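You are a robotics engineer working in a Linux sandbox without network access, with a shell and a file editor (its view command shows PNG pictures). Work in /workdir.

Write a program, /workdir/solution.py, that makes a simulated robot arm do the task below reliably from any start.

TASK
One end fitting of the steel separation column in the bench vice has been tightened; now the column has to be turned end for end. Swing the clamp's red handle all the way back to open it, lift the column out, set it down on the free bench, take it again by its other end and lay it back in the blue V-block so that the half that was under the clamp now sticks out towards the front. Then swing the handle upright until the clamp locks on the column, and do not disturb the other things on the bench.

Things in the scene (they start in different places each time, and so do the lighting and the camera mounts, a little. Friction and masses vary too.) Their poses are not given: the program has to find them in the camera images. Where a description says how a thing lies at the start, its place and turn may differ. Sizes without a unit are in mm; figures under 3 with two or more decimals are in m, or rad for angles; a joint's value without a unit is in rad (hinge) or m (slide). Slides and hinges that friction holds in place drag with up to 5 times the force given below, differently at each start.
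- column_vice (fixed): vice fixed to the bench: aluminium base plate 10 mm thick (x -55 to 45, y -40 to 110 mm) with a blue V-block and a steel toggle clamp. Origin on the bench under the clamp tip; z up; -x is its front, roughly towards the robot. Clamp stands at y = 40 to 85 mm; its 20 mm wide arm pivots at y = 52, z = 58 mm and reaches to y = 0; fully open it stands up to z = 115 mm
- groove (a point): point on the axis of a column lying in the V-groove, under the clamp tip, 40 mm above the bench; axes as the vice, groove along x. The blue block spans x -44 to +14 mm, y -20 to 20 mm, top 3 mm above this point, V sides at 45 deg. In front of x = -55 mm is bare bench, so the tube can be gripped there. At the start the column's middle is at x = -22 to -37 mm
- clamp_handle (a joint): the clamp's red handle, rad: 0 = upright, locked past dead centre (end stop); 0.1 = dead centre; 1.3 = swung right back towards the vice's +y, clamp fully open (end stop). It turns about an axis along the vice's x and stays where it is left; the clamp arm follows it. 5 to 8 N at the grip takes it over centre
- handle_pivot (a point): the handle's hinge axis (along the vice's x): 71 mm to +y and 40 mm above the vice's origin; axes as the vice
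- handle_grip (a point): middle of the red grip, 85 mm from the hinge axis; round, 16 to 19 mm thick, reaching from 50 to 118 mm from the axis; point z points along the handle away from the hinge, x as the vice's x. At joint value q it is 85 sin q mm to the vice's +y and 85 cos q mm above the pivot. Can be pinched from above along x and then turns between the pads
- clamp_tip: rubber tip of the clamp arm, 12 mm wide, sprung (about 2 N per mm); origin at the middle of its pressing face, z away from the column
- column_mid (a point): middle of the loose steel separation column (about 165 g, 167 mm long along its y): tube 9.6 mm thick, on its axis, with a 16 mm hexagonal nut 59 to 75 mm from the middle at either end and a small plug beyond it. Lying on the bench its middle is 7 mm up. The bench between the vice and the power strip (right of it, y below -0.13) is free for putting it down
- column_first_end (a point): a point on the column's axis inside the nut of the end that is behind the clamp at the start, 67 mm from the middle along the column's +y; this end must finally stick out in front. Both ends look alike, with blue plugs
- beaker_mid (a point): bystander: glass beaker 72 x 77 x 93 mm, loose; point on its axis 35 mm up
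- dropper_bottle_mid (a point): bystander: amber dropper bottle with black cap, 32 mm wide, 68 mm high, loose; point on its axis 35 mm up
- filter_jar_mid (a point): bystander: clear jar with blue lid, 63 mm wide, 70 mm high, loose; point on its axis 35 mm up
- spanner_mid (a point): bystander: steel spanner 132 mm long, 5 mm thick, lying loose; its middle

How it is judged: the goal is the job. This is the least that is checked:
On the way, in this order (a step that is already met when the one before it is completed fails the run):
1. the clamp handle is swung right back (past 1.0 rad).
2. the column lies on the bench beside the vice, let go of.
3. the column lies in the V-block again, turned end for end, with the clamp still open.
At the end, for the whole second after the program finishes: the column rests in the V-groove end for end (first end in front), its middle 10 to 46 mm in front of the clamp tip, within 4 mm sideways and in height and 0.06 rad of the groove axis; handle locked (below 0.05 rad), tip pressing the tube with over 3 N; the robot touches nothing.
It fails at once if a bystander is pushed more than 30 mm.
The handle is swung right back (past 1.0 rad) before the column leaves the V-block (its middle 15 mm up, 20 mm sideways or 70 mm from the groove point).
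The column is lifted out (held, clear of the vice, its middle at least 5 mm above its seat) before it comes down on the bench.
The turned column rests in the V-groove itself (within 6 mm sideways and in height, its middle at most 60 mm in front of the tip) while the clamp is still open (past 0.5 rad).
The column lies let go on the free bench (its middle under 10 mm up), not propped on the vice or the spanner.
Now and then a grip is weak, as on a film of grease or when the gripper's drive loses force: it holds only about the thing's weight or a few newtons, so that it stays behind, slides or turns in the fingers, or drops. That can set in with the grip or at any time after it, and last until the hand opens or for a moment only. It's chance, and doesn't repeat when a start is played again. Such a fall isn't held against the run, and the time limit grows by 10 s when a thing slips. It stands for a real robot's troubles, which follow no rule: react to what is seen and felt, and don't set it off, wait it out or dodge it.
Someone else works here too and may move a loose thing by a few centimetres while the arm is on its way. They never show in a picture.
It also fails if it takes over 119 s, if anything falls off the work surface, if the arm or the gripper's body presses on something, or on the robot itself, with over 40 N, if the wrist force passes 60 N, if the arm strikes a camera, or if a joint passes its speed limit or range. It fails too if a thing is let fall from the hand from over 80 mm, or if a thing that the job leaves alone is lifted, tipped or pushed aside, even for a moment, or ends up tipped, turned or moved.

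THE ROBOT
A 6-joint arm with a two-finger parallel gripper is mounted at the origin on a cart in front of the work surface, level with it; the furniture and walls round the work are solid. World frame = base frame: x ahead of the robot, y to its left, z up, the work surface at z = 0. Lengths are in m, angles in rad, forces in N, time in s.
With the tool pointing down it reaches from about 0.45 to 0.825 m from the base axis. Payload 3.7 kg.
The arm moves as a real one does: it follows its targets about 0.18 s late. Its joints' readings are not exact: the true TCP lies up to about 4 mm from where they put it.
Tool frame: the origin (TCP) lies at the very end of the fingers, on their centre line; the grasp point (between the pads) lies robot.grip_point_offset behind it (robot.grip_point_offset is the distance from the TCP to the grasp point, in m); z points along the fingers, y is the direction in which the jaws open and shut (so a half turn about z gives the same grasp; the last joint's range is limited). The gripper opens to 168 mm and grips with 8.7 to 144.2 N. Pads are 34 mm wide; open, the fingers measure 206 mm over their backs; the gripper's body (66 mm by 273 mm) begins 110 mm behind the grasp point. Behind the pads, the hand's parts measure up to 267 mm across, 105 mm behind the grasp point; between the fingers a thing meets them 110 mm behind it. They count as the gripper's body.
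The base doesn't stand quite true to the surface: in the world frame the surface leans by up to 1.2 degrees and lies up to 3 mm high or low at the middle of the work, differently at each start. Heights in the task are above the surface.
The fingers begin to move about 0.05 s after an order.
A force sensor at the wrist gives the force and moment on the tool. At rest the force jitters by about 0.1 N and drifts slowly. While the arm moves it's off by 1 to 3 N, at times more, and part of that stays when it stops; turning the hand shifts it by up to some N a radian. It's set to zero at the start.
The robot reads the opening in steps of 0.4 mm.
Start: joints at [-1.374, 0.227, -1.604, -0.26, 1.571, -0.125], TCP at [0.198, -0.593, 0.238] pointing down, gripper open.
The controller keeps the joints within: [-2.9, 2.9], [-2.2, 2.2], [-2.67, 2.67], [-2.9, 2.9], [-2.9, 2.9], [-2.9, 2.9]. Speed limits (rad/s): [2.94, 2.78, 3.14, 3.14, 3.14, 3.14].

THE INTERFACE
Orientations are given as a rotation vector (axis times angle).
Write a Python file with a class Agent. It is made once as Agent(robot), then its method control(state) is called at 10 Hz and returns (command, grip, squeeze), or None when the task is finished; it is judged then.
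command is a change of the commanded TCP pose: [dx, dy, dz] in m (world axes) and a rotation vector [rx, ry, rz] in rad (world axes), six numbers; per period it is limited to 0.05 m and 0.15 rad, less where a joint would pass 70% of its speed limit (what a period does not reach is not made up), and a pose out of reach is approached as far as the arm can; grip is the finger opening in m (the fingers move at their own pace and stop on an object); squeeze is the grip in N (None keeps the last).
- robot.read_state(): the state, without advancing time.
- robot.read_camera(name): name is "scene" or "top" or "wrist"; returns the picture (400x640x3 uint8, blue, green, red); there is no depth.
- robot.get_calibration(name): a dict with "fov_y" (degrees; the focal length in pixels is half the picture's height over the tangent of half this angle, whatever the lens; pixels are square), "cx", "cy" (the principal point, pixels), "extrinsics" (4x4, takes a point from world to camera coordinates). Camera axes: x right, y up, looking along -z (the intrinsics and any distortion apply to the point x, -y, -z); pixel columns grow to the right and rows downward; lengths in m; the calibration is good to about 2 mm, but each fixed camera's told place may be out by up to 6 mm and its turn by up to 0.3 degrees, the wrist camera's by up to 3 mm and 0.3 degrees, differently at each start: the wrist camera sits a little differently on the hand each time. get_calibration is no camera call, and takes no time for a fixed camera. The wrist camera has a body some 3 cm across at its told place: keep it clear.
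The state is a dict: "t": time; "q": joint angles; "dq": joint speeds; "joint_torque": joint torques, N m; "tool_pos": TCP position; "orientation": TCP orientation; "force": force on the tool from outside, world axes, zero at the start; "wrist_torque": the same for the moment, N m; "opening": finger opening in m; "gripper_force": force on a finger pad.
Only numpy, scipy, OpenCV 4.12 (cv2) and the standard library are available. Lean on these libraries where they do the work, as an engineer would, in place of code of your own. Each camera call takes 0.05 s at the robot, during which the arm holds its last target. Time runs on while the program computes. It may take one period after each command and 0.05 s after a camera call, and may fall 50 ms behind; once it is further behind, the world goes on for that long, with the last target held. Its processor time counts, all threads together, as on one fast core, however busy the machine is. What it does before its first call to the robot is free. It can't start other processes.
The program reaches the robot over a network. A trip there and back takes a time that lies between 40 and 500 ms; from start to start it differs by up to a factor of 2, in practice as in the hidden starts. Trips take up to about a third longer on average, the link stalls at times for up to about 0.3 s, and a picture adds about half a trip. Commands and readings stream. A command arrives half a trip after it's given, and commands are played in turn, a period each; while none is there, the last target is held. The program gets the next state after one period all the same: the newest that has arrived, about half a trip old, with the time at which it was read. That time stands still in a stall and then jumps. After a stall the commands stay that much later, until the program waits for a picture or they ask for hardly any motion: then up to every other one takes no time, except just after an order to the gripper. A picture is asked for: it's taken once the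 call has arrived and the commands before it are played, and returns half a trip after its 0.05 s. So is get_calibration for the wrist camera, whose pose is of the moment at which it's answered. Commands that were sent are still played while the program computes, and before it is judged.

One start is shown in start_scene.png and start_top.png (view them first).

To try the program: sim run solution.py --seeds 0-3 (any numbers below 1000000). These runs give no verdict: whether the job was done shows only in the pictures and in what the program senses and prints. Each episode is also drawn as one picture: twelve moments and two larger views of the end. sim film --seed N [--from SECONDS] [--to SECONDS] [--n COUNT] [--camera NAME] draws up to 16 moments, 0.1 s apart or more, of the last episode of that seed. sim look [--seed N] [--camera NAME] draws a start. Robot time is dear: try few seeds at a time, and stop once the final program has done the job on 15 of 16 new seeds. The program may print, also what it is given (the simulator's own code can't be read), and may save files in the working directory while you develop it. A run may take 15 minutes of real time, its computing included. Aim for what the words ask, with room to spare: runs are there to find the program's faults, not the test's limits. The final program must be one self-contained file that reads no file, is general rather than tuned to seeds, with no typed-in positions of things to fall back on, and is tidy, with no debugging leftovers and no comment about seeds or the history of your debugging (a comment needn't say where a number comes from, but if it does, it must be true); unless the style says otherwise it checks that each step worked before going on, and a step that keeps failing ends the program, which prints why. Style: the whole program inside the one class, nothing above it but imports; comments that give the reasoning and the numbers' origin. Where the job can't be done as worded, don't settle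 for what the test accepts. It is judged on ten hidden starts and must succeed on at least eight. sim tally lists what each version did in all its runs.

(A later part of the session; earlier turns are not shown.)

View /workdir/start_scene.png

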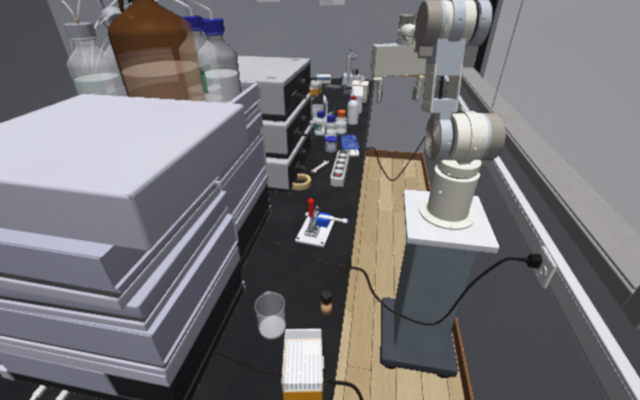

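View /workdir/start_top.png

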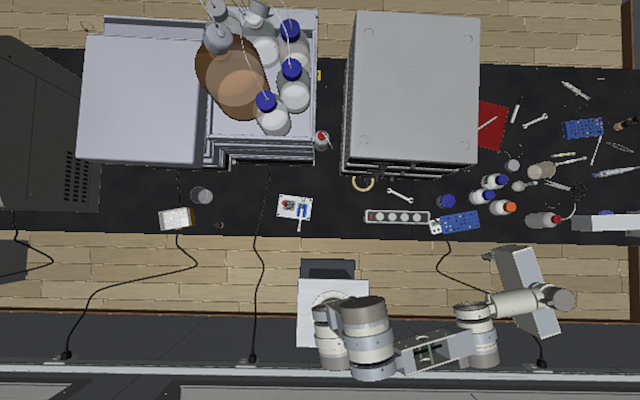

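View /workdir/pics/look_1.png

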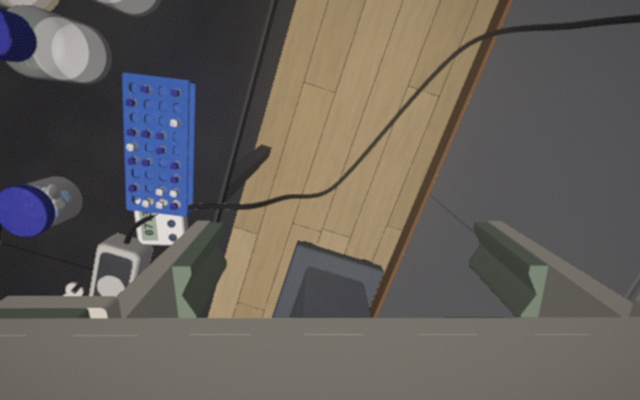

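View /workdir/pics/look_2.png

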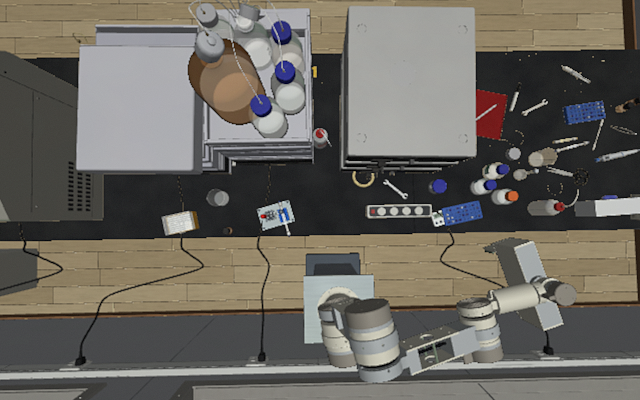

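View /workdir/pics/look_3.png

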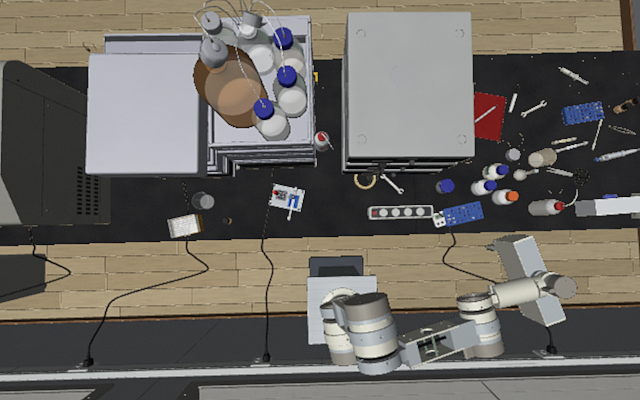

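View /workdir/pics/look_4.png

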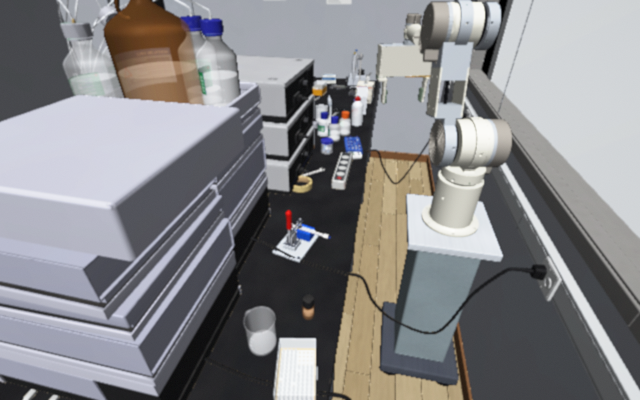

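```bash
cd /workdir; mkdir -p dev; cat > dev/p0.py <<'E'
import numpy as np, cv2, pickle
np.set_printoptions(precision=4,suppress=True,linewidth=160)
class Agent:
    def __init__(s,robot):
        s.r=robot
        print([a for a in dir(robot) if not a.startswith('_')], robot.grip_point_offset)
        st=robot.read_state(); print(st)
        d={'st':st}
        for n in ('scene','top','wrist'):
            c=robot.get_calibration(n); print(n,c); print(np.linalg.inv(c['extrinsics']))
            d[n]=(c,robot.read_camera(n)); print(robot.read_state()['t'])
        pickle.dump(d,open('/workdir/dev/p0.pkl','wb'))
    def control(s,st):
        return None
E
sim run dev/p0.py --seeds 1
```

```text
seed 1: ran (2.82 s)
  peaks (forces smoothed over 0.04 s; joint_speed as a share of its limit): {'wrist_N': 0.03, 'joint_speed': 0.0}
  printed:
    ['IKError', 'get_calibration', 'grip_point_offset', 'read_camera', 'read_state'] 0.0115
    {'t': 0.0, 'q': array([-1.3741,  0.2272, -1.605 , -0.2595,  1.5708, -0.1251]), 'dq': array([-0.0002,  0.0002, -0.0005, -0.0002,  0.0013,  0.0011]), 'joint_torque': array([  0.7577, -44.7474,  33.6916,  -8.822 ,   0.0741,   0.0262]), 'tool_pos': array([ 0.1976, -0.5924,  0.2376]), 'orientation': array([-2.5476,  1.8361,  0.0021]), 'force': array([0., 0., 0.]), 'wrist_torque': array([0.0088, 0.0058, 0.0033]), 'gripper_force': 0.0, 'opening': 0.167926}
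    scene {'fov_y': 62.28431658558549, 'cx': 317.1961857514209, 'cy': 191.86406366293565, 'extrinsics': array([[-0.9779, -0.2085,  0.0133,  0.5235],
           [ 0.1243, -0.5296,  0.8391, -0.0888],
           [-0.1679,  0.8222,  0.5438, -1.2343],
           [ 0.    ,  0.    ,  0.    ,  1.    ]])}
    [[-0.9779  0.1243 -0.1679  0.3157]
     [-0.2085 -0.5296  0.8222  1.0771]
     [ 0.0133  0.8391  0.5438  0.7388]
     [ 0.      0.      0.      1.    ]]
    0.275
    top {'fov_y': 60.47301611208833, 'cx': 322.0598289932045, 'cy': 202.8969019133022, 'extrinsics': array([[-0.0192, -0.9998,  0.0063,  0.0835],
           [ 0.9996, -0.0191,  0.0195, -0.4714],
           [-0.0193,  0.0066,  0.9998, -1.5491],
           [ 0.    ,  0.    ,  0.    ,  1.    ]])}
    [[-0.0192  0.9996 -0.0193  0.4428]
     [-0.9998 -0.0191  0.0066  0.0848]
     [ 0.0063  0.0195  0.9998  1.5574]
     [ 0.      0.      0.      1.    ]]
    0.7417
    wrist {'fov_y': 59.93965264752783, 'cx': 316.43218625758504, 'cy': 197.55516837057024, 'extrinsics': array([[-0.9486, -0.3166, -0.0004,  0.023 ],
           [ 0.3041, -0.911 , -0.2784, -0.5635],
           [ 0.0878, -0.2642,  0.9605, -0.6388],
           [ 0.    ,  0.    ,  0.    ,  1.    ]])}
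    [[-0.9486  0.3041  0.0878  0.2492]
     [-0.3166 -0.911  -0.2642 -0.6749]
     [-0.0004 -0.2784  0.9605  0.4567]
     [ 0.      0.      0.      1.    ]]
    1.4
1 run
```

```bash
cd /workdir; cat > dev/v0.py <<'E'
import pickle,numpy as np,cv2
d=pickle.load(open('dev/p0.pkl','rb'))
def proj(c,P):
    E=c['extrinsics'];p=P@E[:3,:3].T+E[:3,3];f=200/np.tan(np.radians(c['fov_y'])/2)
    return np.stack([c['cx']+f*p[...,0]/-p[...,2],c['cy']-f*p[...,1]/-p[...,2]],-1)
out=[]
for n in('top','scene'):
    c,im=d[n]
    X,Y=np.meshgrid(np.arange(.8,.25,-.001),np.arange(.8,-.7,-.001),indexing='ij')
    uv=proj(c,np.stack([X,Y,0*X],-1)).astype(np.float32)
    o=cv2.remap(im,uv[...,0],uv[...,1],cv2.INTER_CUBIC)
    for x in np.arange(.3,.8,.1):
        r=int((.8-x)*1000);cv2.line(o,(0,r),(1500,r),(0,160,0),1);cv2.putText(o,'%.1f'%x,(0,r),0,.5,(0,255,255))
    for y in np.arange(-.6,.8,.1):
        r=int((.8-y)*1000);cv2.line(o,(r,0),(r,550),(0,160,0),1);cv2.putText(o,'%.1f'%y,(r,540),0,.5,(0,255,255))
    out.append(o)
cv2.imwrite('dev/o.png',np.vstack(out))
E
python3 dev/v0.py
```

View /workdir/dev/o.png

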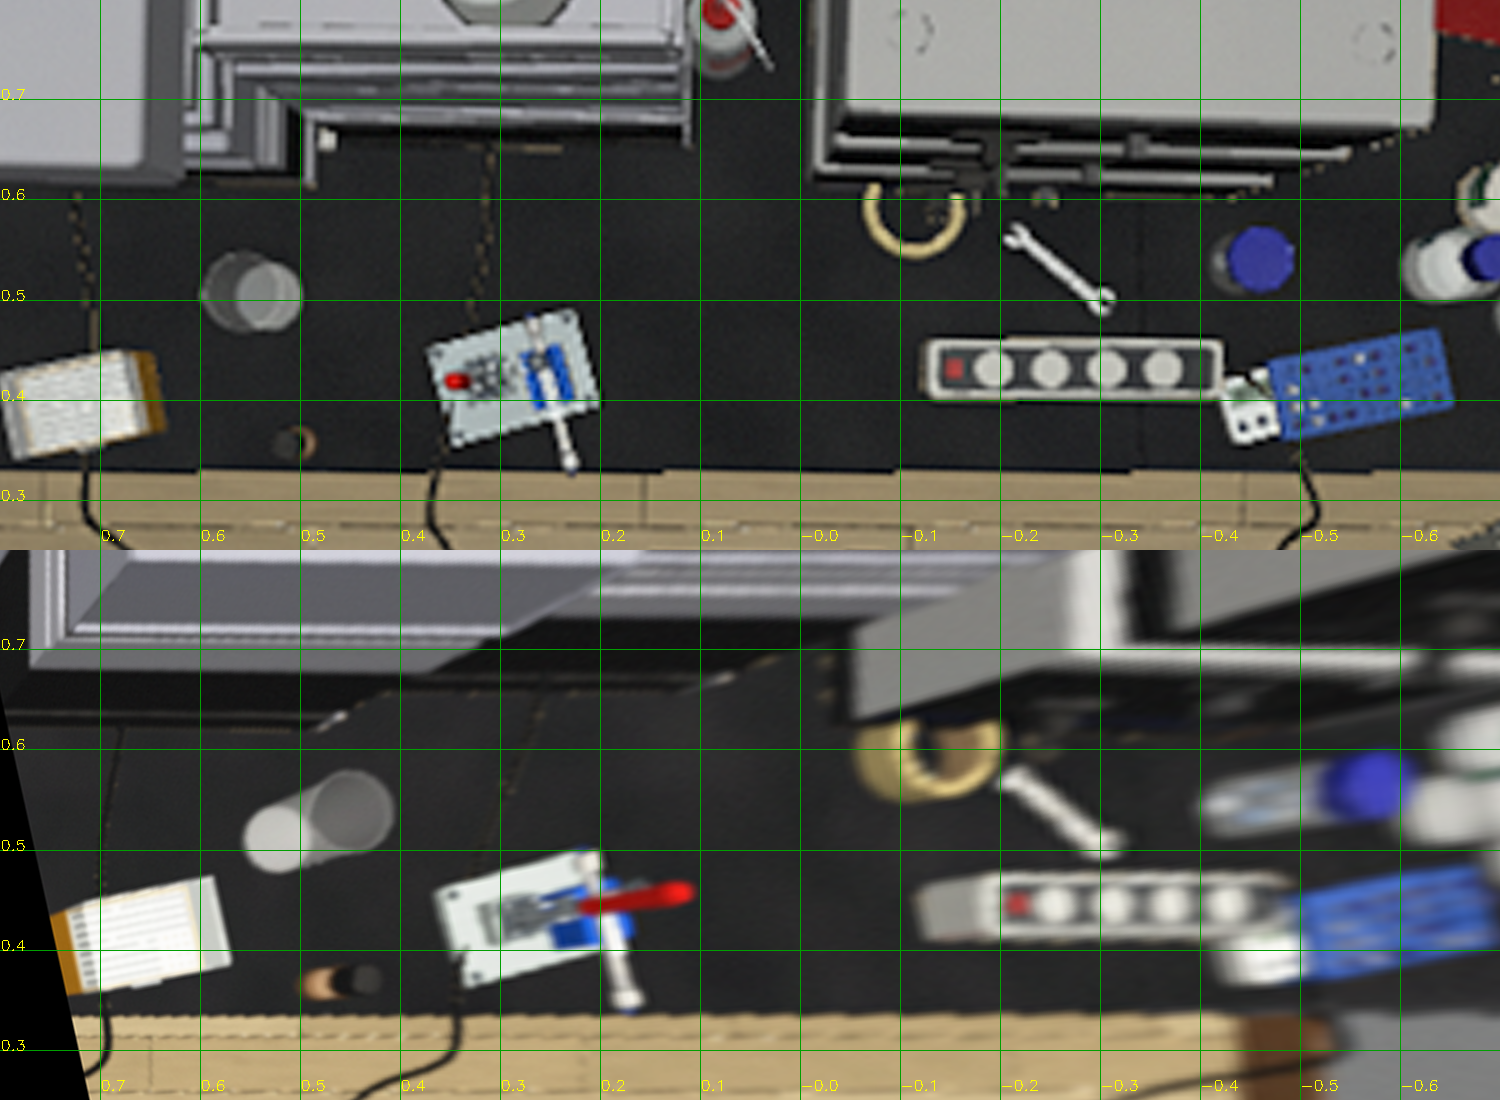

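```bash
cd /workdir; cat > dev/p1.py <<'E'
import numpy as np, cv2, pickle
from scipy.spatial.transform import Rotation as Rot
np.set_printoptions(precision=4,suppress=True,linewidth=160)
class Agent:
    def __init__(s,robot):
        s.r=robot; s.st=robot.read_state()
        s.p=s.st['tool_pos'].copy(); s.R=Rot.from_rotvec(s.st['orientation']); s.g=.168
        s.log=[];s.pics=[];s.gen=s.main()
    def down(s,yaw,tilt=0): return Rot.from_euler('z',yaw)*Rot.from_euler('y',tilt)*Rot.from_euler('x',np.pi)
    def move(s,p,R,v=.25,w=.9):
        p=np.array(p,float);d=p-s.p;r=(R*s.R.inv()).as_rotvec()
        n=int(max(3,np.ceil(15*max(np.linalg.norm(d)/v,np.linalg.norm(r)/w))))
        u=np.linspace(0,1,n+1);u=u*u*(3-2*u)
        for k in np.diff(u):
            s.p=s.p+d*k; s.R=Rot.from_rotvec(r*k)*s.R
            yield np.r_[d*k,r*k]
    def wait(s,n):
        for i in range(n): yield np.zeros(6)
    def pic(s,tag):
        yield from s.wait(6)
        im=s.r.read_camera('wrist');c=s.r.get_calibration('wrist');st=s.r.read_state()
        s.pics.append((tag,im,c,st));cv2.imwrite('/workdir/dev/w_%s.png'%tag,im)
        print(tag,st['t'],s.p,st['tool_pos'],st['q'],st['force'])
    def main(s):
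        yield from s.move([.42,-.25,.25],s.down(-.5))
        yield from s.move([.47,.05,.22],s.down(0))
        yield from s.pic('a')
        yield from s.move([.42,.27,.18],s.down(.25))
        yield from s.pic('b')
        s.g=.03
        yield from s.move([.40,.24,.14],s.down(.25))
        yield from s.pic('c')
        s.g=0
        yield from s.move([.44,.27,.17],s.down(.25-np.pi/2))
        yield from s.pic('d')
        s.g=.06
        yield from s.move([.44,.27,.17],s.down(.25))
        yield from s.move([.44,.27,.17],s.down(.25+np.pi/2))
        yield from s.pic('e')
        yield from s.move([.45,.05,.17],s.down(0))
        s.g=.01
        yield from s.move([.5,.05,.02],s.down(0))
        yield from s.pic('f')
        f0=s.st['force'].copy()
        while s.st['force'][2]-f0[2]<4 and s.p[2]>-.012:
            s.p[2]-=.0004; yield np.array([0,0,-.0004,0,0,0])
        yield from s.pic('g')
        yield from s.move([.5,.05,.06],s.down(0))
        yield from s.move([.40,.05,.06],s.down(0),v=.1)
        yield from s.pic('h')
        yield from s.move([.37,.05,.06],s.down(0),v=.05)
        yield from s.pic('i')
        yield from s.move([.48,.05,.1],s.down(.2,.25))
        yield from s.move([.48,.05,.1],Rot.from_euler('x',.25)*s.down(0))
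        yield from s.wait(5)
        pickle.dump((s.log,s.pics),open('/workdir/dev/p1.pkl','wb'))
    def control(s,st):
        s.st=st
        c=next(s.gen,None)
        s.log.append((st,s.p.copy(),s.g))
        return None if c is None else (c,s.g,20)
E
sim run dev/p1.py --seeds 1
```

```text
seed 1: stopped at 32.43 s: the force at the wrist passed 60 N (32.43 s)
  peaks (forces smoothed over 0.04 s; joint_speed as a share of its limit): {'wrist_N': 60.23, 'joint_speed': 0.31}
  printed:
    a 5.5833 [0.47 0.05 0.22] [0.4701 0.0495 0.2209] [-0.0608 -0.2226 -2.112  -0.3205  1.5708 -0.0608] [0.5468 2.1458 0.6432]
    b 8.2667 [0.42 0.27 0.18] [0.4201 0.2695 0.1809] [ 0.4138 -0.0817 -2.1281 -0.4775  1.5702  0.1638] [0.7022 2.1507 0.1402]
    c 9.9417 [0.4  0.24 0.14] [0.4001 0.2395 0.1409] [ 0.3717 -0.1101 -2.2971 -0.618   1.5702  0.1217] [0.3328 2.6176 0.2896]
    d 13.95 [0.44 0.27 0.17] [0.4401 0.2695 0.1709] [ 0.3989 -0.0109 -2.0943 -0.5121  1.569   1.7196] [-0.0311  0.0877  0.1964]
    e 20.65 [0.44 0.27 0.17] [0.4401 0.2695 0.1709] [ 0.3967 -0.012  -2.0961 -0.5139  1.5726 -1.4242] [-1.6879  2.4574 -0.3475]
    f 26.0083 [0.5  0.05 0.02] [0.5001 0.0495 0.021 ] [-0.0571  0.3548 -2.3101 -1.0961  1.5707 -0.0571] [ 0.8987  2.315  -0.1003]
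seed 1 drawn, picture: /workdir/pics/film_2_1.png
1 run
```

```bash
cd /workdir; python3 -c "
import cv2,numpy as np
I=[cv2.imread('dev/w_%s.png'%t) for t in 'abcdef']
cv2.imwrite('dev/o.png',np.vstack([np.hstack(I[i:i+2]) for i in (0,2,4)]))"
```

View /workdir/dev/o.png

View /workdir/pics/film_2_1.png

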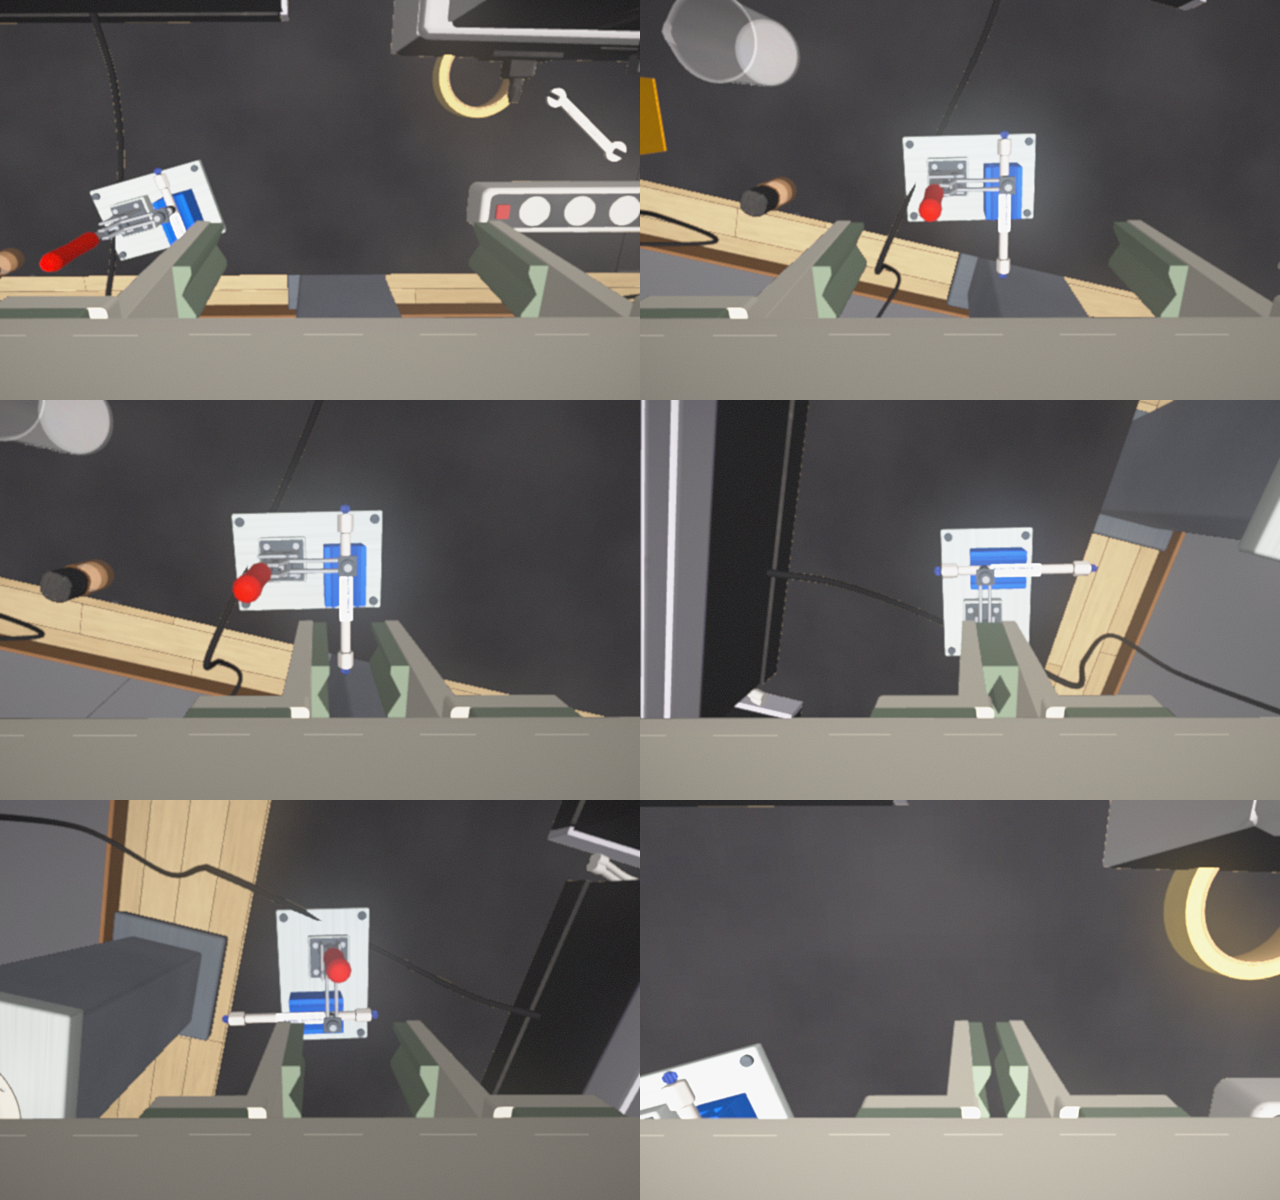

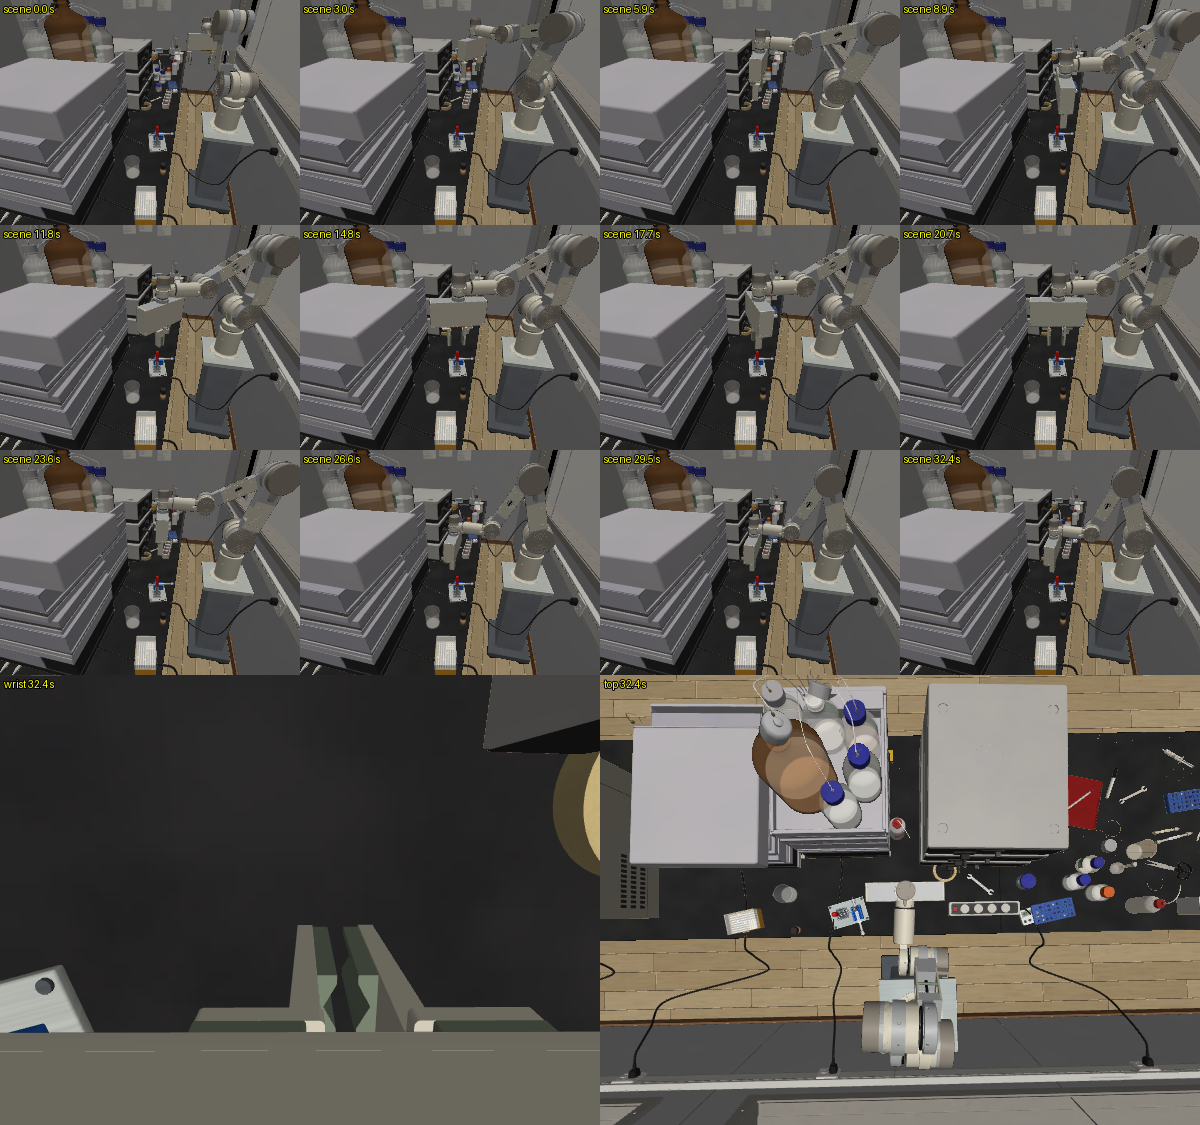

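```bash
cd /workdir; cat > dev/k.py <<'E'
import numpy as np
from scipy.optimize import least_squares
D=np.array([[.1976,-.5924,.2376,-1.3741,.2272,-1.605,-.2595],[.4701,.0495,.2209,-.0608,-.2226,-2.112,-.3205],[.4201,.2695,.1809,.4138,-.0817,-2.1281,-.4775],[.4001,.2395,.1409,.3717,-.1101,-2.2971,-.618],[.4401,.2695,.1709,.3989,-.0109,-2.0943,-.5121],[.5001,.0495,.021,-.0571,.3548,-2.3101,-1.0961]])
r=D[:,0]*np.cos(D[:,3])+D[:,1]*np.sin(D[:,3]);print(-D[:,0]*np.sin(D[:,3])+D[:,1]*np.cos(D[:,3]))
def fk(p,q2,q3): return p[0]+p[2]*np.sin(q2)+p[3]*np.sin(q2-q3),p[1]+p[2]*np.cos(q2)+p[3]*np.cos(q2-q3)
s=least_squares(lambda p:np.r_[fk(p,D[:,4],D[:,5])[0]-r,fk(p,D[:,4],D[:,5])[1]-D[:,2]],[.2,0,.4,.4]);print(s.x,s.fun)
for z in(0,.03,.06,.1,.2):
  for R in(.36,.38,.4,.42,.45):
    rr=np.sqrt(R*R-.078**2)
    q=least_squares(lambda q:np.array(fk(s.x,*q))-[rr,z],[0,-2.2]).x;print(z,R,q.round(2),end=' | ')
  print()
E
python3 dev/k.py; for s in 3 4 5 6 7 8 9 10 11 12 13 14; do sim look --seed $s --camera top; done >/dev/null; python3 -c "
import cv2,numpy as np
I=[cv2.resize(cv2.imread('pics/look_%d.png'%i)[140:260,170:450],None,fx=1.8,fy=1.8,interpolation=cv2.INTER_CUBIC) for i in range(5,17)]
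cv2.imwrite('dev/o.png',np.vstack([np.hstack(I[i:i+3]) for i in (0,3,6,9)]))
cv2.imwrite('dev/o2.png',cv2.resize(cv2.imread('dev/w_c.png')[90:330,200:460],None,fx=4.5,fy=4.5,interpolation=cv2.INTER_CUBIC))"
```

View /workdir/dev/o.png

View /workdir/dev/o2.png

```text
[0.0780168  0.07797301 0.07783542 0.07782858 0.07740422 0.07795952]
[ 0.23163366 -0.00279799  0.33303058  0.32430726] [ 3.44734999e-04 -1.25776780e-04 -2.37181422e-04 -6.28621230e-05
  4.05562233e-04 -3.24475948e-04  2.61080454e-04 -4.70624308e-04
 -2.70516394e-04 -1.14409206e-04  2.56982010e-04  3.37487632e-04]
0 0.36 [ 0.23 -2.78] | 0 0.38 [ 0.26 -2.71] | 0 0.4 [ 0.28 -2.65] | 0 0.42 [ 0.31 -2.58] | 0 0.45 [ 0.35 -2.49] | 
0.03 0.36 [-0.01 -2.76] | 0.03 0.38 [ 0.05 -2.7 ] | 0.03 0.4 [ 0.1  -2.64] | 0.03 0.42 [ 0.15 -2.57] | 0.03 0.45 [ 0.22 -2.48] | 
0.06 0.36 [-0.21 -2.73] | 0.06 0.38 [-0.13 -2.67] | 0.06 0.4 [-0.06 -2.61] | 0.06 0.42 [ 0.01 -2.55] | 0.06 0.45 [ 0.09 -2.46] | 
0.1 0.36 [-0.41 -2.66] | 0.1 0.38 [-0.32 -2.61] | 0.1 0.4 [-0.23 -2.55] | 0.1 0.42 [-0.15 -2.5 ] | 0.1 0.45 [-0.05 -2.41] | 
0.2 0.36 [-0.64 -2.41] | 0.2 0.38 [-0.55 -2.37] | 0.2 0.4 [-0.47 -2.33] | 0.2 0.42 [-0.39 -2.29] | 0.2 0.45 [-0.28 -2.22] |
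```

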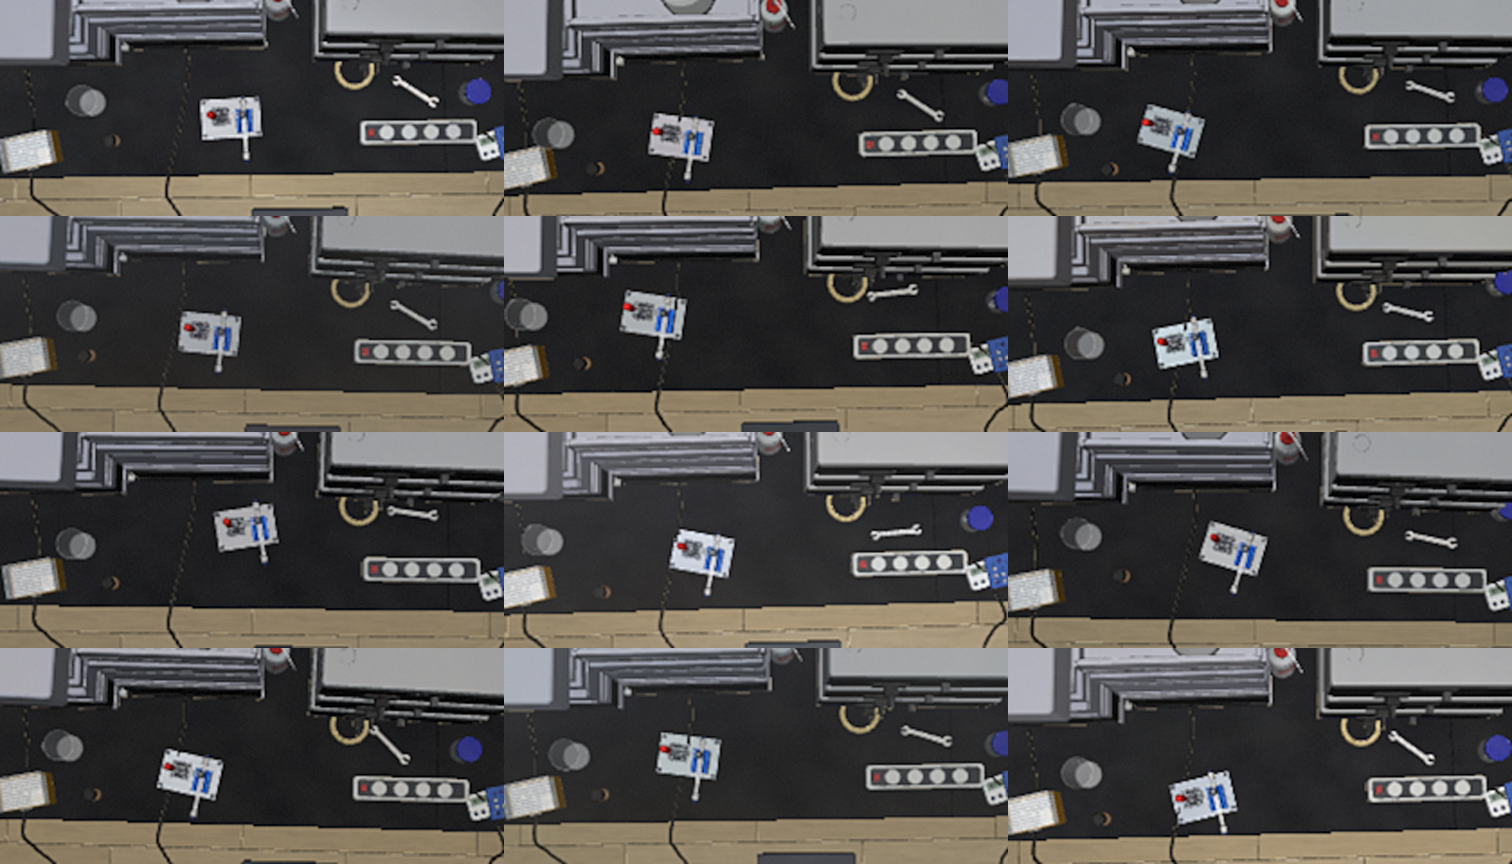

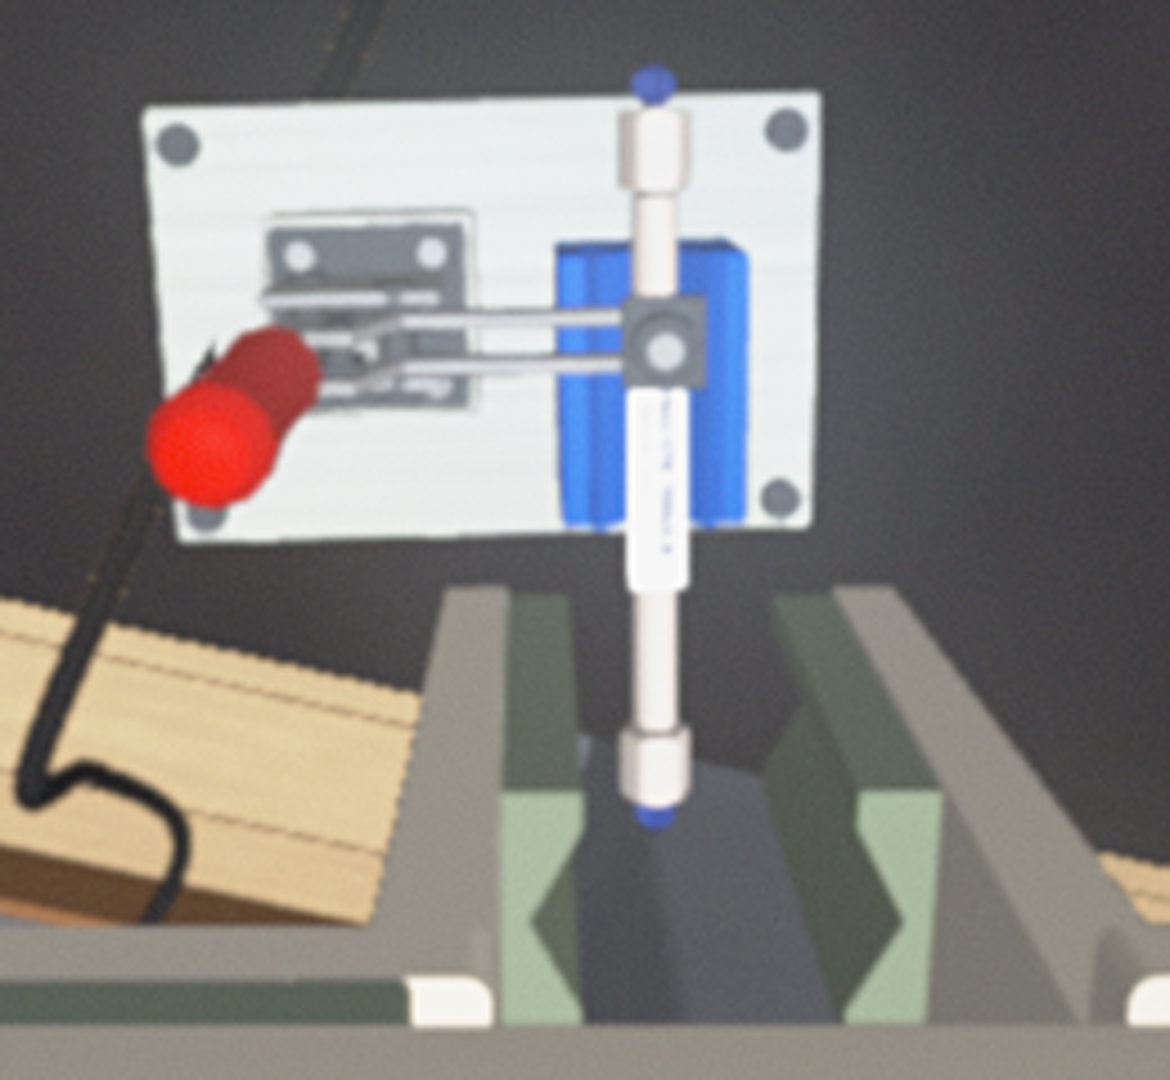

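```bash
cd /workdir; mkdir -p dev/tops; for s in $(seq 0 59); do f=$(sim look --seed $s --camera top | awk '{print $2}'); mv $f dev/tops/$s.png; done
cat > dev/dist.py <<'E'
import pickle,numpy as np,cv2
d=pickle.load(open('dev/p0.pkl','rb'));c,ref=d['top']
def proj(c,P):
    E=c['extrinsics'];p=P@E[:3,:3].T+E[:3,3];f=200/np.tan(np.radians(c['fov_y'])/2)
    return np.stack([c['cx']+f*p[...,0]/-p[...,2],c['cy']-f*p[...,1]/-p[...,2]],-1)
X,Y=np.meshgrid(np.arange(.8,.25,-.002),np.arange(.8,-.7,-.002),indexing='ij')
uv=proj(c,np.stack([X,Y,0*X+.01],-1)).astype(np.float32)
g=lambda im:cv2.cvtColor(im,cv2.COLOR_BGR2GRAY)
sift=cv2.SIFT_create();m=np.zeros((400,640),np.uint8);m[150:245,100:620]=255
k0,d0=sift.detectAndCompute(g(ref),m)
R=[]
for s in range(60):
    im=cv2.imread('dev/tops/%d.png'%s)
    k,dd=sift.detectAndCompute(g(im),None)
    M=[a for a,b in cv2.BFMatcher().knnMatch(d0,dd,k=2) if a.distance<.8*b.distance]
    A,inl=cv2.estimateAffinePartial2D(np.float32([k0[a.queryIdx].pt for a in M]),np.float32([k[a.trainIdx].pt for a in M]),ransacReprojThreshold=1.5)
    u=(uv@A[:,:2].T+A[:,2]).astype(np.float32)
    o=cv2.remap(im,u[...,0],u[...,1],cv2.INTER_CUBIC)
    mk=((o.max(2)>110)&(X>.345)&(X<.63)&(Y>0)&(Y<.45)).astype(np.uint8)
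    mk=cv2.morphologyEx(cv2.morphologyEx(mk,cv2.MORPH_CLOSE,np.ones((9,9))),cv2.MORPH_OPEN,cv2.getStructuringElement(2,(13,13)))
    cs=max(cv2.findContours(mk,0,1)[0],key=cv2.contourArea)[:,0]
    P=np.c_[X[cs[:,1],0],Y[0,cs[:,0]]].astype(np.float32)
    (cx,cy),(w,h),a=cv2.minAreaRect(P);a=np.radians((a+45)%90-45)
    Rm=np.array([[np.cos(a),-np.sin(a)],[np.sin(a),np.cos(a)]]);O=np.array([cx,cy])-Rm@[-.005,.035]
    R.append([s,*O,a,np.linalg.norm(O+Rm@[-.064,0]),max((O+Rm@[.137,y])[0] for y in(.038,.104)),max((O+Rm@[.137,y])[0] for y in(.12,.186)),(O+Rm@[.137,.186])[1]])
np.set_printoptions(precision=3,suppress=True);R=np.array(R);print(R[np.argsort(R[:,6])]);print(R.min(0),R.max(0))
E
python3 dev/dist.py; python3 -c "
import cv2,numpy as np
a=cv2.resize(cv2.imread('dev/w_e.png')[0:330,380:640],None,fx=2.4,fy=2.4,interpolation=cv2.INTER_CUBIC)
b=cv2.resize(cv2.imread('dev/w_d.png')[0:330,0:260],None,fx=2.4,fy=2.4,interpolation=cv2.INTER_CUBIC)
cv2.imwrite('dev/o.png',np.hstack([a,b]))"
```

View /workdir/dev/o.png

```text
[[53.     0.431  0.192  0.263  0.409  0.554  0.532  0.407]
 [ 1.     0.436  0.253  0.269  0.443  0.558  0.536  0.469]
 [45.     0.43   0.184  0.188  0.406  0.558  0.542  0.392]
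 [59.     0.443  0.247  0.273  0.446  0.565  0.543  0.463]
 [14.     0.436  0.254  0.219  0.444  0.561  0.543  0.465]
 [43.     0.439  0.137  0.219  0.396  0.564  0.547  0.348]
 [37.     0.429  0.241  0.111  0.434  0.561  0.552  0.441]
 [49.     0.438  0.181  0.083  0.414  0.572  0.565  0.378]
 [26.     0.447  0.181  0.142  0.421  0.577  0.566  0.384]
 [50.     0.471  0.265  0.284  0.478  0.592  0.569  0.482]
 [46.     0.442  0.185  0.074  0.419  0.576  0.57   0.381]
 [30.     0.441  0.176  0.022  0.415  0.577  0.575  0.364]
 [41.     0.465  0.224  0.183  0.455  0.593  0.578  0.432]
 [25.     0.431  0.137 -0.077  0.394  0.576  0.582  0.312]
 [38.     0.457  0.161  0.077  0.423  0.591  0.585  0.357]
 [29.     0.421  0.192 -0.165  0.411  0.573  0.586  0.353]
 [34.     0.462  0.218  0.1    0.451  0.595  0.587  0.417]
 [44.     0.489  0.154  0.278  0.449  0.611  0.588  0.371]
 [35.     0.489  0.174  0.263  0.456  0.612  0.59   0.389]
 [ 8.     0.479  0.296  0.165  0.504  0.607  0.594  0.502]
 [32.     0.438  0.218 -0.13   0.437  0.587  0.598  0.384]
 [24.     0.464  0.249  0.     0.471  0.601  0.601  0.435]
 [17.     0.451  0.207 -0.085  0.442  0.596  0.603  0.381]
 [27.     0.456  0.235 -0.091  0.46   0.602  0.609  0.408]
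 [ 3.     0.479  0.165  0.033  0.446  0.615  0.612  0.356]
 [48.     0.497  0.293  0.124  0.519  0.629  0.618  0.495]
 [12.     0.45   0.257 -0.204  0.472  0.605  0.622  0.411]
 [ 6.     0.47   0.211 -0.087  0.46   0.615  0.622  0.384]
 [58.     0.455  0.264 -0.188  0.48   0.609  0.624  0.422]
 [ 4.     0.461  0.286 -0.165  0.496  0.614  0.627  0.447]
 [22.     0.507  0.187  0.124  0.478  0.638  0.628  0.389]
 [55.     0.466  0.315 -0.165  0.518  0.618  0.632  0.476]
 [42.     0.509  0.241  0.1    0.503  0.641  0.633  0.44 ]
 [ 5.     0.45   0.335 -0.303  0.526  0.612  0.636  0.472]
 [15.     0.453  0.293 -0.298  0.501  0.615  0.639  0.431]
 [51.     0.479  0.203 -0.159  0.467  0.63   0.643  0.365]
 [10.     0.467  0.222 -0.245  0.47   0.625  0.645  0.37 ]
 [56.     0.528  0.189  0.142  0.498  0.658  0.647  0.393]
 [47.     0.478  0.3   -0.219  0.521  0.635  0.653  0.452]
 [20.     0.516  0.168  0.     0.482  0.653  0.653  0.354]
 [13.     0.492  0.271 -0.145  0.512  0.642  0.654  0.435]
 [16.     0.501  0.225 -0.096  0.494  0.647  0.655  0.397]
 [31.     0.519  0.181  0.     0.49   0.656  0.656  0.367]
 [40.     0.476  0.239 -0.269  0.487  0.636  0.658  0.382]
 [21.     0.482  0.201 -0.245  0.472  0.64   0.66   0.349]
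 [ 9.     0.544  0.145  0.142  0.5    0.674  0.663  0.349]
 [18.     0.482  0.264 -0.263  0.505  0.642  0.663  0.408]
 [19.     0.487  0.294 -0.266  0.526  0.646  0.668  0.437]
 [33.     0.511  0.258 -0.142  0.522  0.662  0.673  0.423]
 [23.     0.499  0.278 -0.231  0.525  0.656  0.675  0.427]
 [39.     0.529  0.21  -0.05   0.511  0.671  0.675  0.389]
 [52.     0.492  0.21  -0.295  0.487  0.653  0.677  0.348]
 [36.     0.52   0.268 -0.115  0.534  0.668  0.678  0.437]
 [ 7.     0.517  0.34  -0.165  0.574  0.669  0.683  0.501]
 [ 0.     0.5    0.212 -0.278  0.495  0.66   0.683  0.353]
 [11.     0.498  0.18  -0.295  0.48   0.659  0.683  0.318]
 [57.     0.528  0.209 -0.105  0.512  0.675  0.683  0.38 ]
 [ 2.     0.508  0.207 -0.303  0.501  0.67   0.694  0.344]
 [54.     0.517  0.342 -0.308  0.582  0.68   0.704  0.478]
 [28.     0.537  0.337 -0.303  0.595  0.699  0.724  0.474]]
[ 0.     0.421  0.137 -0.308  0.394  0.554  0.532  0.312] [59.     0.544  0.342  0.284  0.595  0.699  0.724  0.502]
```

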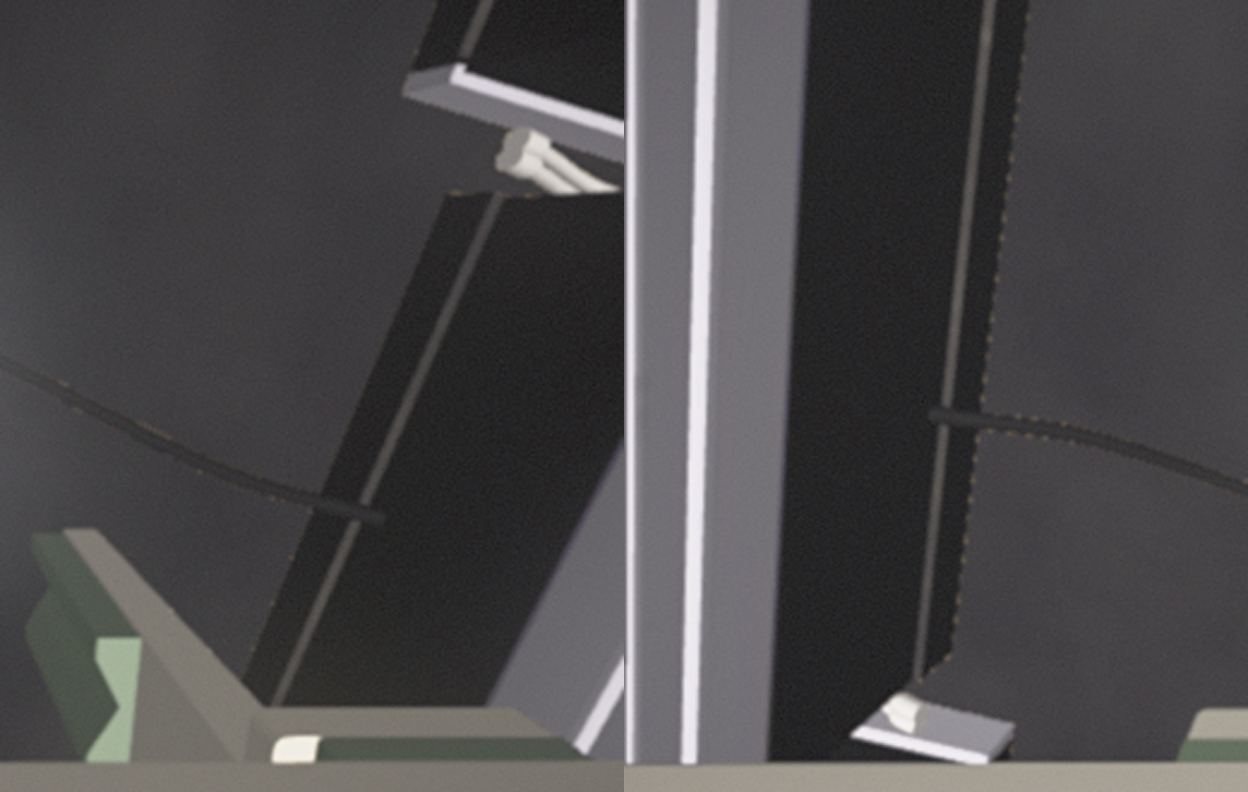

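```bash
cd /workdir; python3 - <<'E'
s=open('dev/p1.py').read()
a=s.index('    def main(s):');b=s.index('    def control')
s=s[:a]+'''    def save(s): pickle.dump((s.log,s.pics,s.top),open('/workdir/dev/p2.pkl','wb'))
    def main(s):
        s.top=(s.r.get_calibration('top'),s.r.read_camera('top'))
        yield from s.pic('0')
        s.g=.04
        yield from s.move([.42,-.25,.25],s.down(-.5))
        yield from s.move([.45,.0,.22],s.down(0,-.3))
        yield from s.pic('a')
        yield from s.move([.44,.2,.22],s.down(0,-.4))
        yield from s.pic('b')
        yield from s.move([.44,.38,.25],s.down(.2,-.4))
        yield from s.pic('c')
        yield from s.move([.46,.37,.18],s.down(-.3))
        yield from s.pic('d')
        yield from s.move([.45,.33,.10],s.down(-.3))
        yield from s.pic('e')
        s.g=.1
        yield from s.move([.45,.33,.18],s.down(-.3))
        yield from s.move([.46,.30,.18],s.down(1.0))
        yield from s.pic('f')
        s.g=.0
        yield from s.move([.45,.05,.17],s.down(0))
        yield from s.move([.48,.05,.008],s.down(0))
        yield from s.pic('g')
        s.save()
        f0=s.st['force'].copy()
        while s.st['force'][2]-f0[2]<2 and s.p[2]>-.012:
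            s.p[2]-=.0001; yield np.array([0,0,-.0001,0,0,0])
        yield from s.wait(8)
        s.save()
        yield from s.move([.48,.05,.03],s.down(0),v=.03)
        yield from s.move([.39,.05,.03],s.down(0),v=.05)
        yield from s.pic('h')
        s.save()
        yield from s.wait(5)
'''+s[b:]
open('dev/p2.py','w').write(s.replace("w_%s","x_%s"))
E
sim run dev/p2.py --seeds 28; python3 -c "
import cv2,numpy as np
I=[cv2.imread('dev/x_%s.png'%t) for t in 'abcdef']
cv2.imwrite('dev/o.png',np.vstack([np.hstack(I[i:i+2]) for i in (0,2,4)]))"
```

View /workdir/dev/o.png

```text
seed 28: ran (39.93 s)
  peaks (forces smoothed over 0.04 s; joint_speed as a share of its limit): {'wrist_N': 25.36, 'joint_speed': 0.32}
  printed:
    0 1.4167 [ 0.1976 -0.5924  0.2376] [ 0.1976 -0.5924  0.2376] [-1.3741  0.2272 -1.605  -0.2595  1.5708 -0.1251] [-0.032  -0.0476  0.0601]
    a 6.775 [0.45 0.   0.22] [ 0.4501 -0.0005  0.2209] [-0.2215 -0.5032 -2.5507 -0.7717  1.6359 -0.2118] [0.0139 0.2787 0.3565]
    b 9.2583 [0.44 0.2  0.22] [0.4401 0.1995 0.2209] [ 0.3516 -0.3046 -2.5549 -1.0591  1.4354  0.3257] [-0.3812  0.3161  0.0618]
    c 11.5417 [0.44 0.38 0.25] [0.4401 0.3795 0.251 ] [ 0.6737 -0.033  -2.2116 -0.9694  1.3911  0.4409] [-0.3364  0.5782  0.1308]
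    d 13.8 [0.46 0.37 0.18] [0.4601 0.3695 0.181 ] [ 0.5449  0.1876 -1.8418 -0.4598  1.5692  0.8449] [0.0239 0.1134 0.76  ]
    e 15.5917 [0.45 0.33 0.1 ] [0.4502 0.3296 0.1012] [ 0.4926  0.2462 -2.0656 -0.7426  1.5695  0.7925] [0.0646 0.6387 0.7812]
    f 19.475 [0.46 0.3  0.18] [0.4601 0.2995 0.1809] [ 0.434   0.0696 -1.9779 -0.4783  1.5716 -0.5659] [-0.4299  0.8617 -0.0488]
    g 23.3667 [0.48  0.05  0.008] [0.4801 0.0496 0.009 ] [-0.0594  0.3645 -2.379  -1.1748  1.5707 -0.0595] [0.1736 0.4201 0.5175]
    h 37.8667 [0.39 0.05 0.03] [0.3901 0.0495 0.0309] [-0.0733  0.078  -2.6578 -1.1669  1.5707 -0.0733] [ 0.1556  0.6024 -0.0394]
seed 28 drawn, picture: /workdir/pics/film_3_28.png
1 run
```

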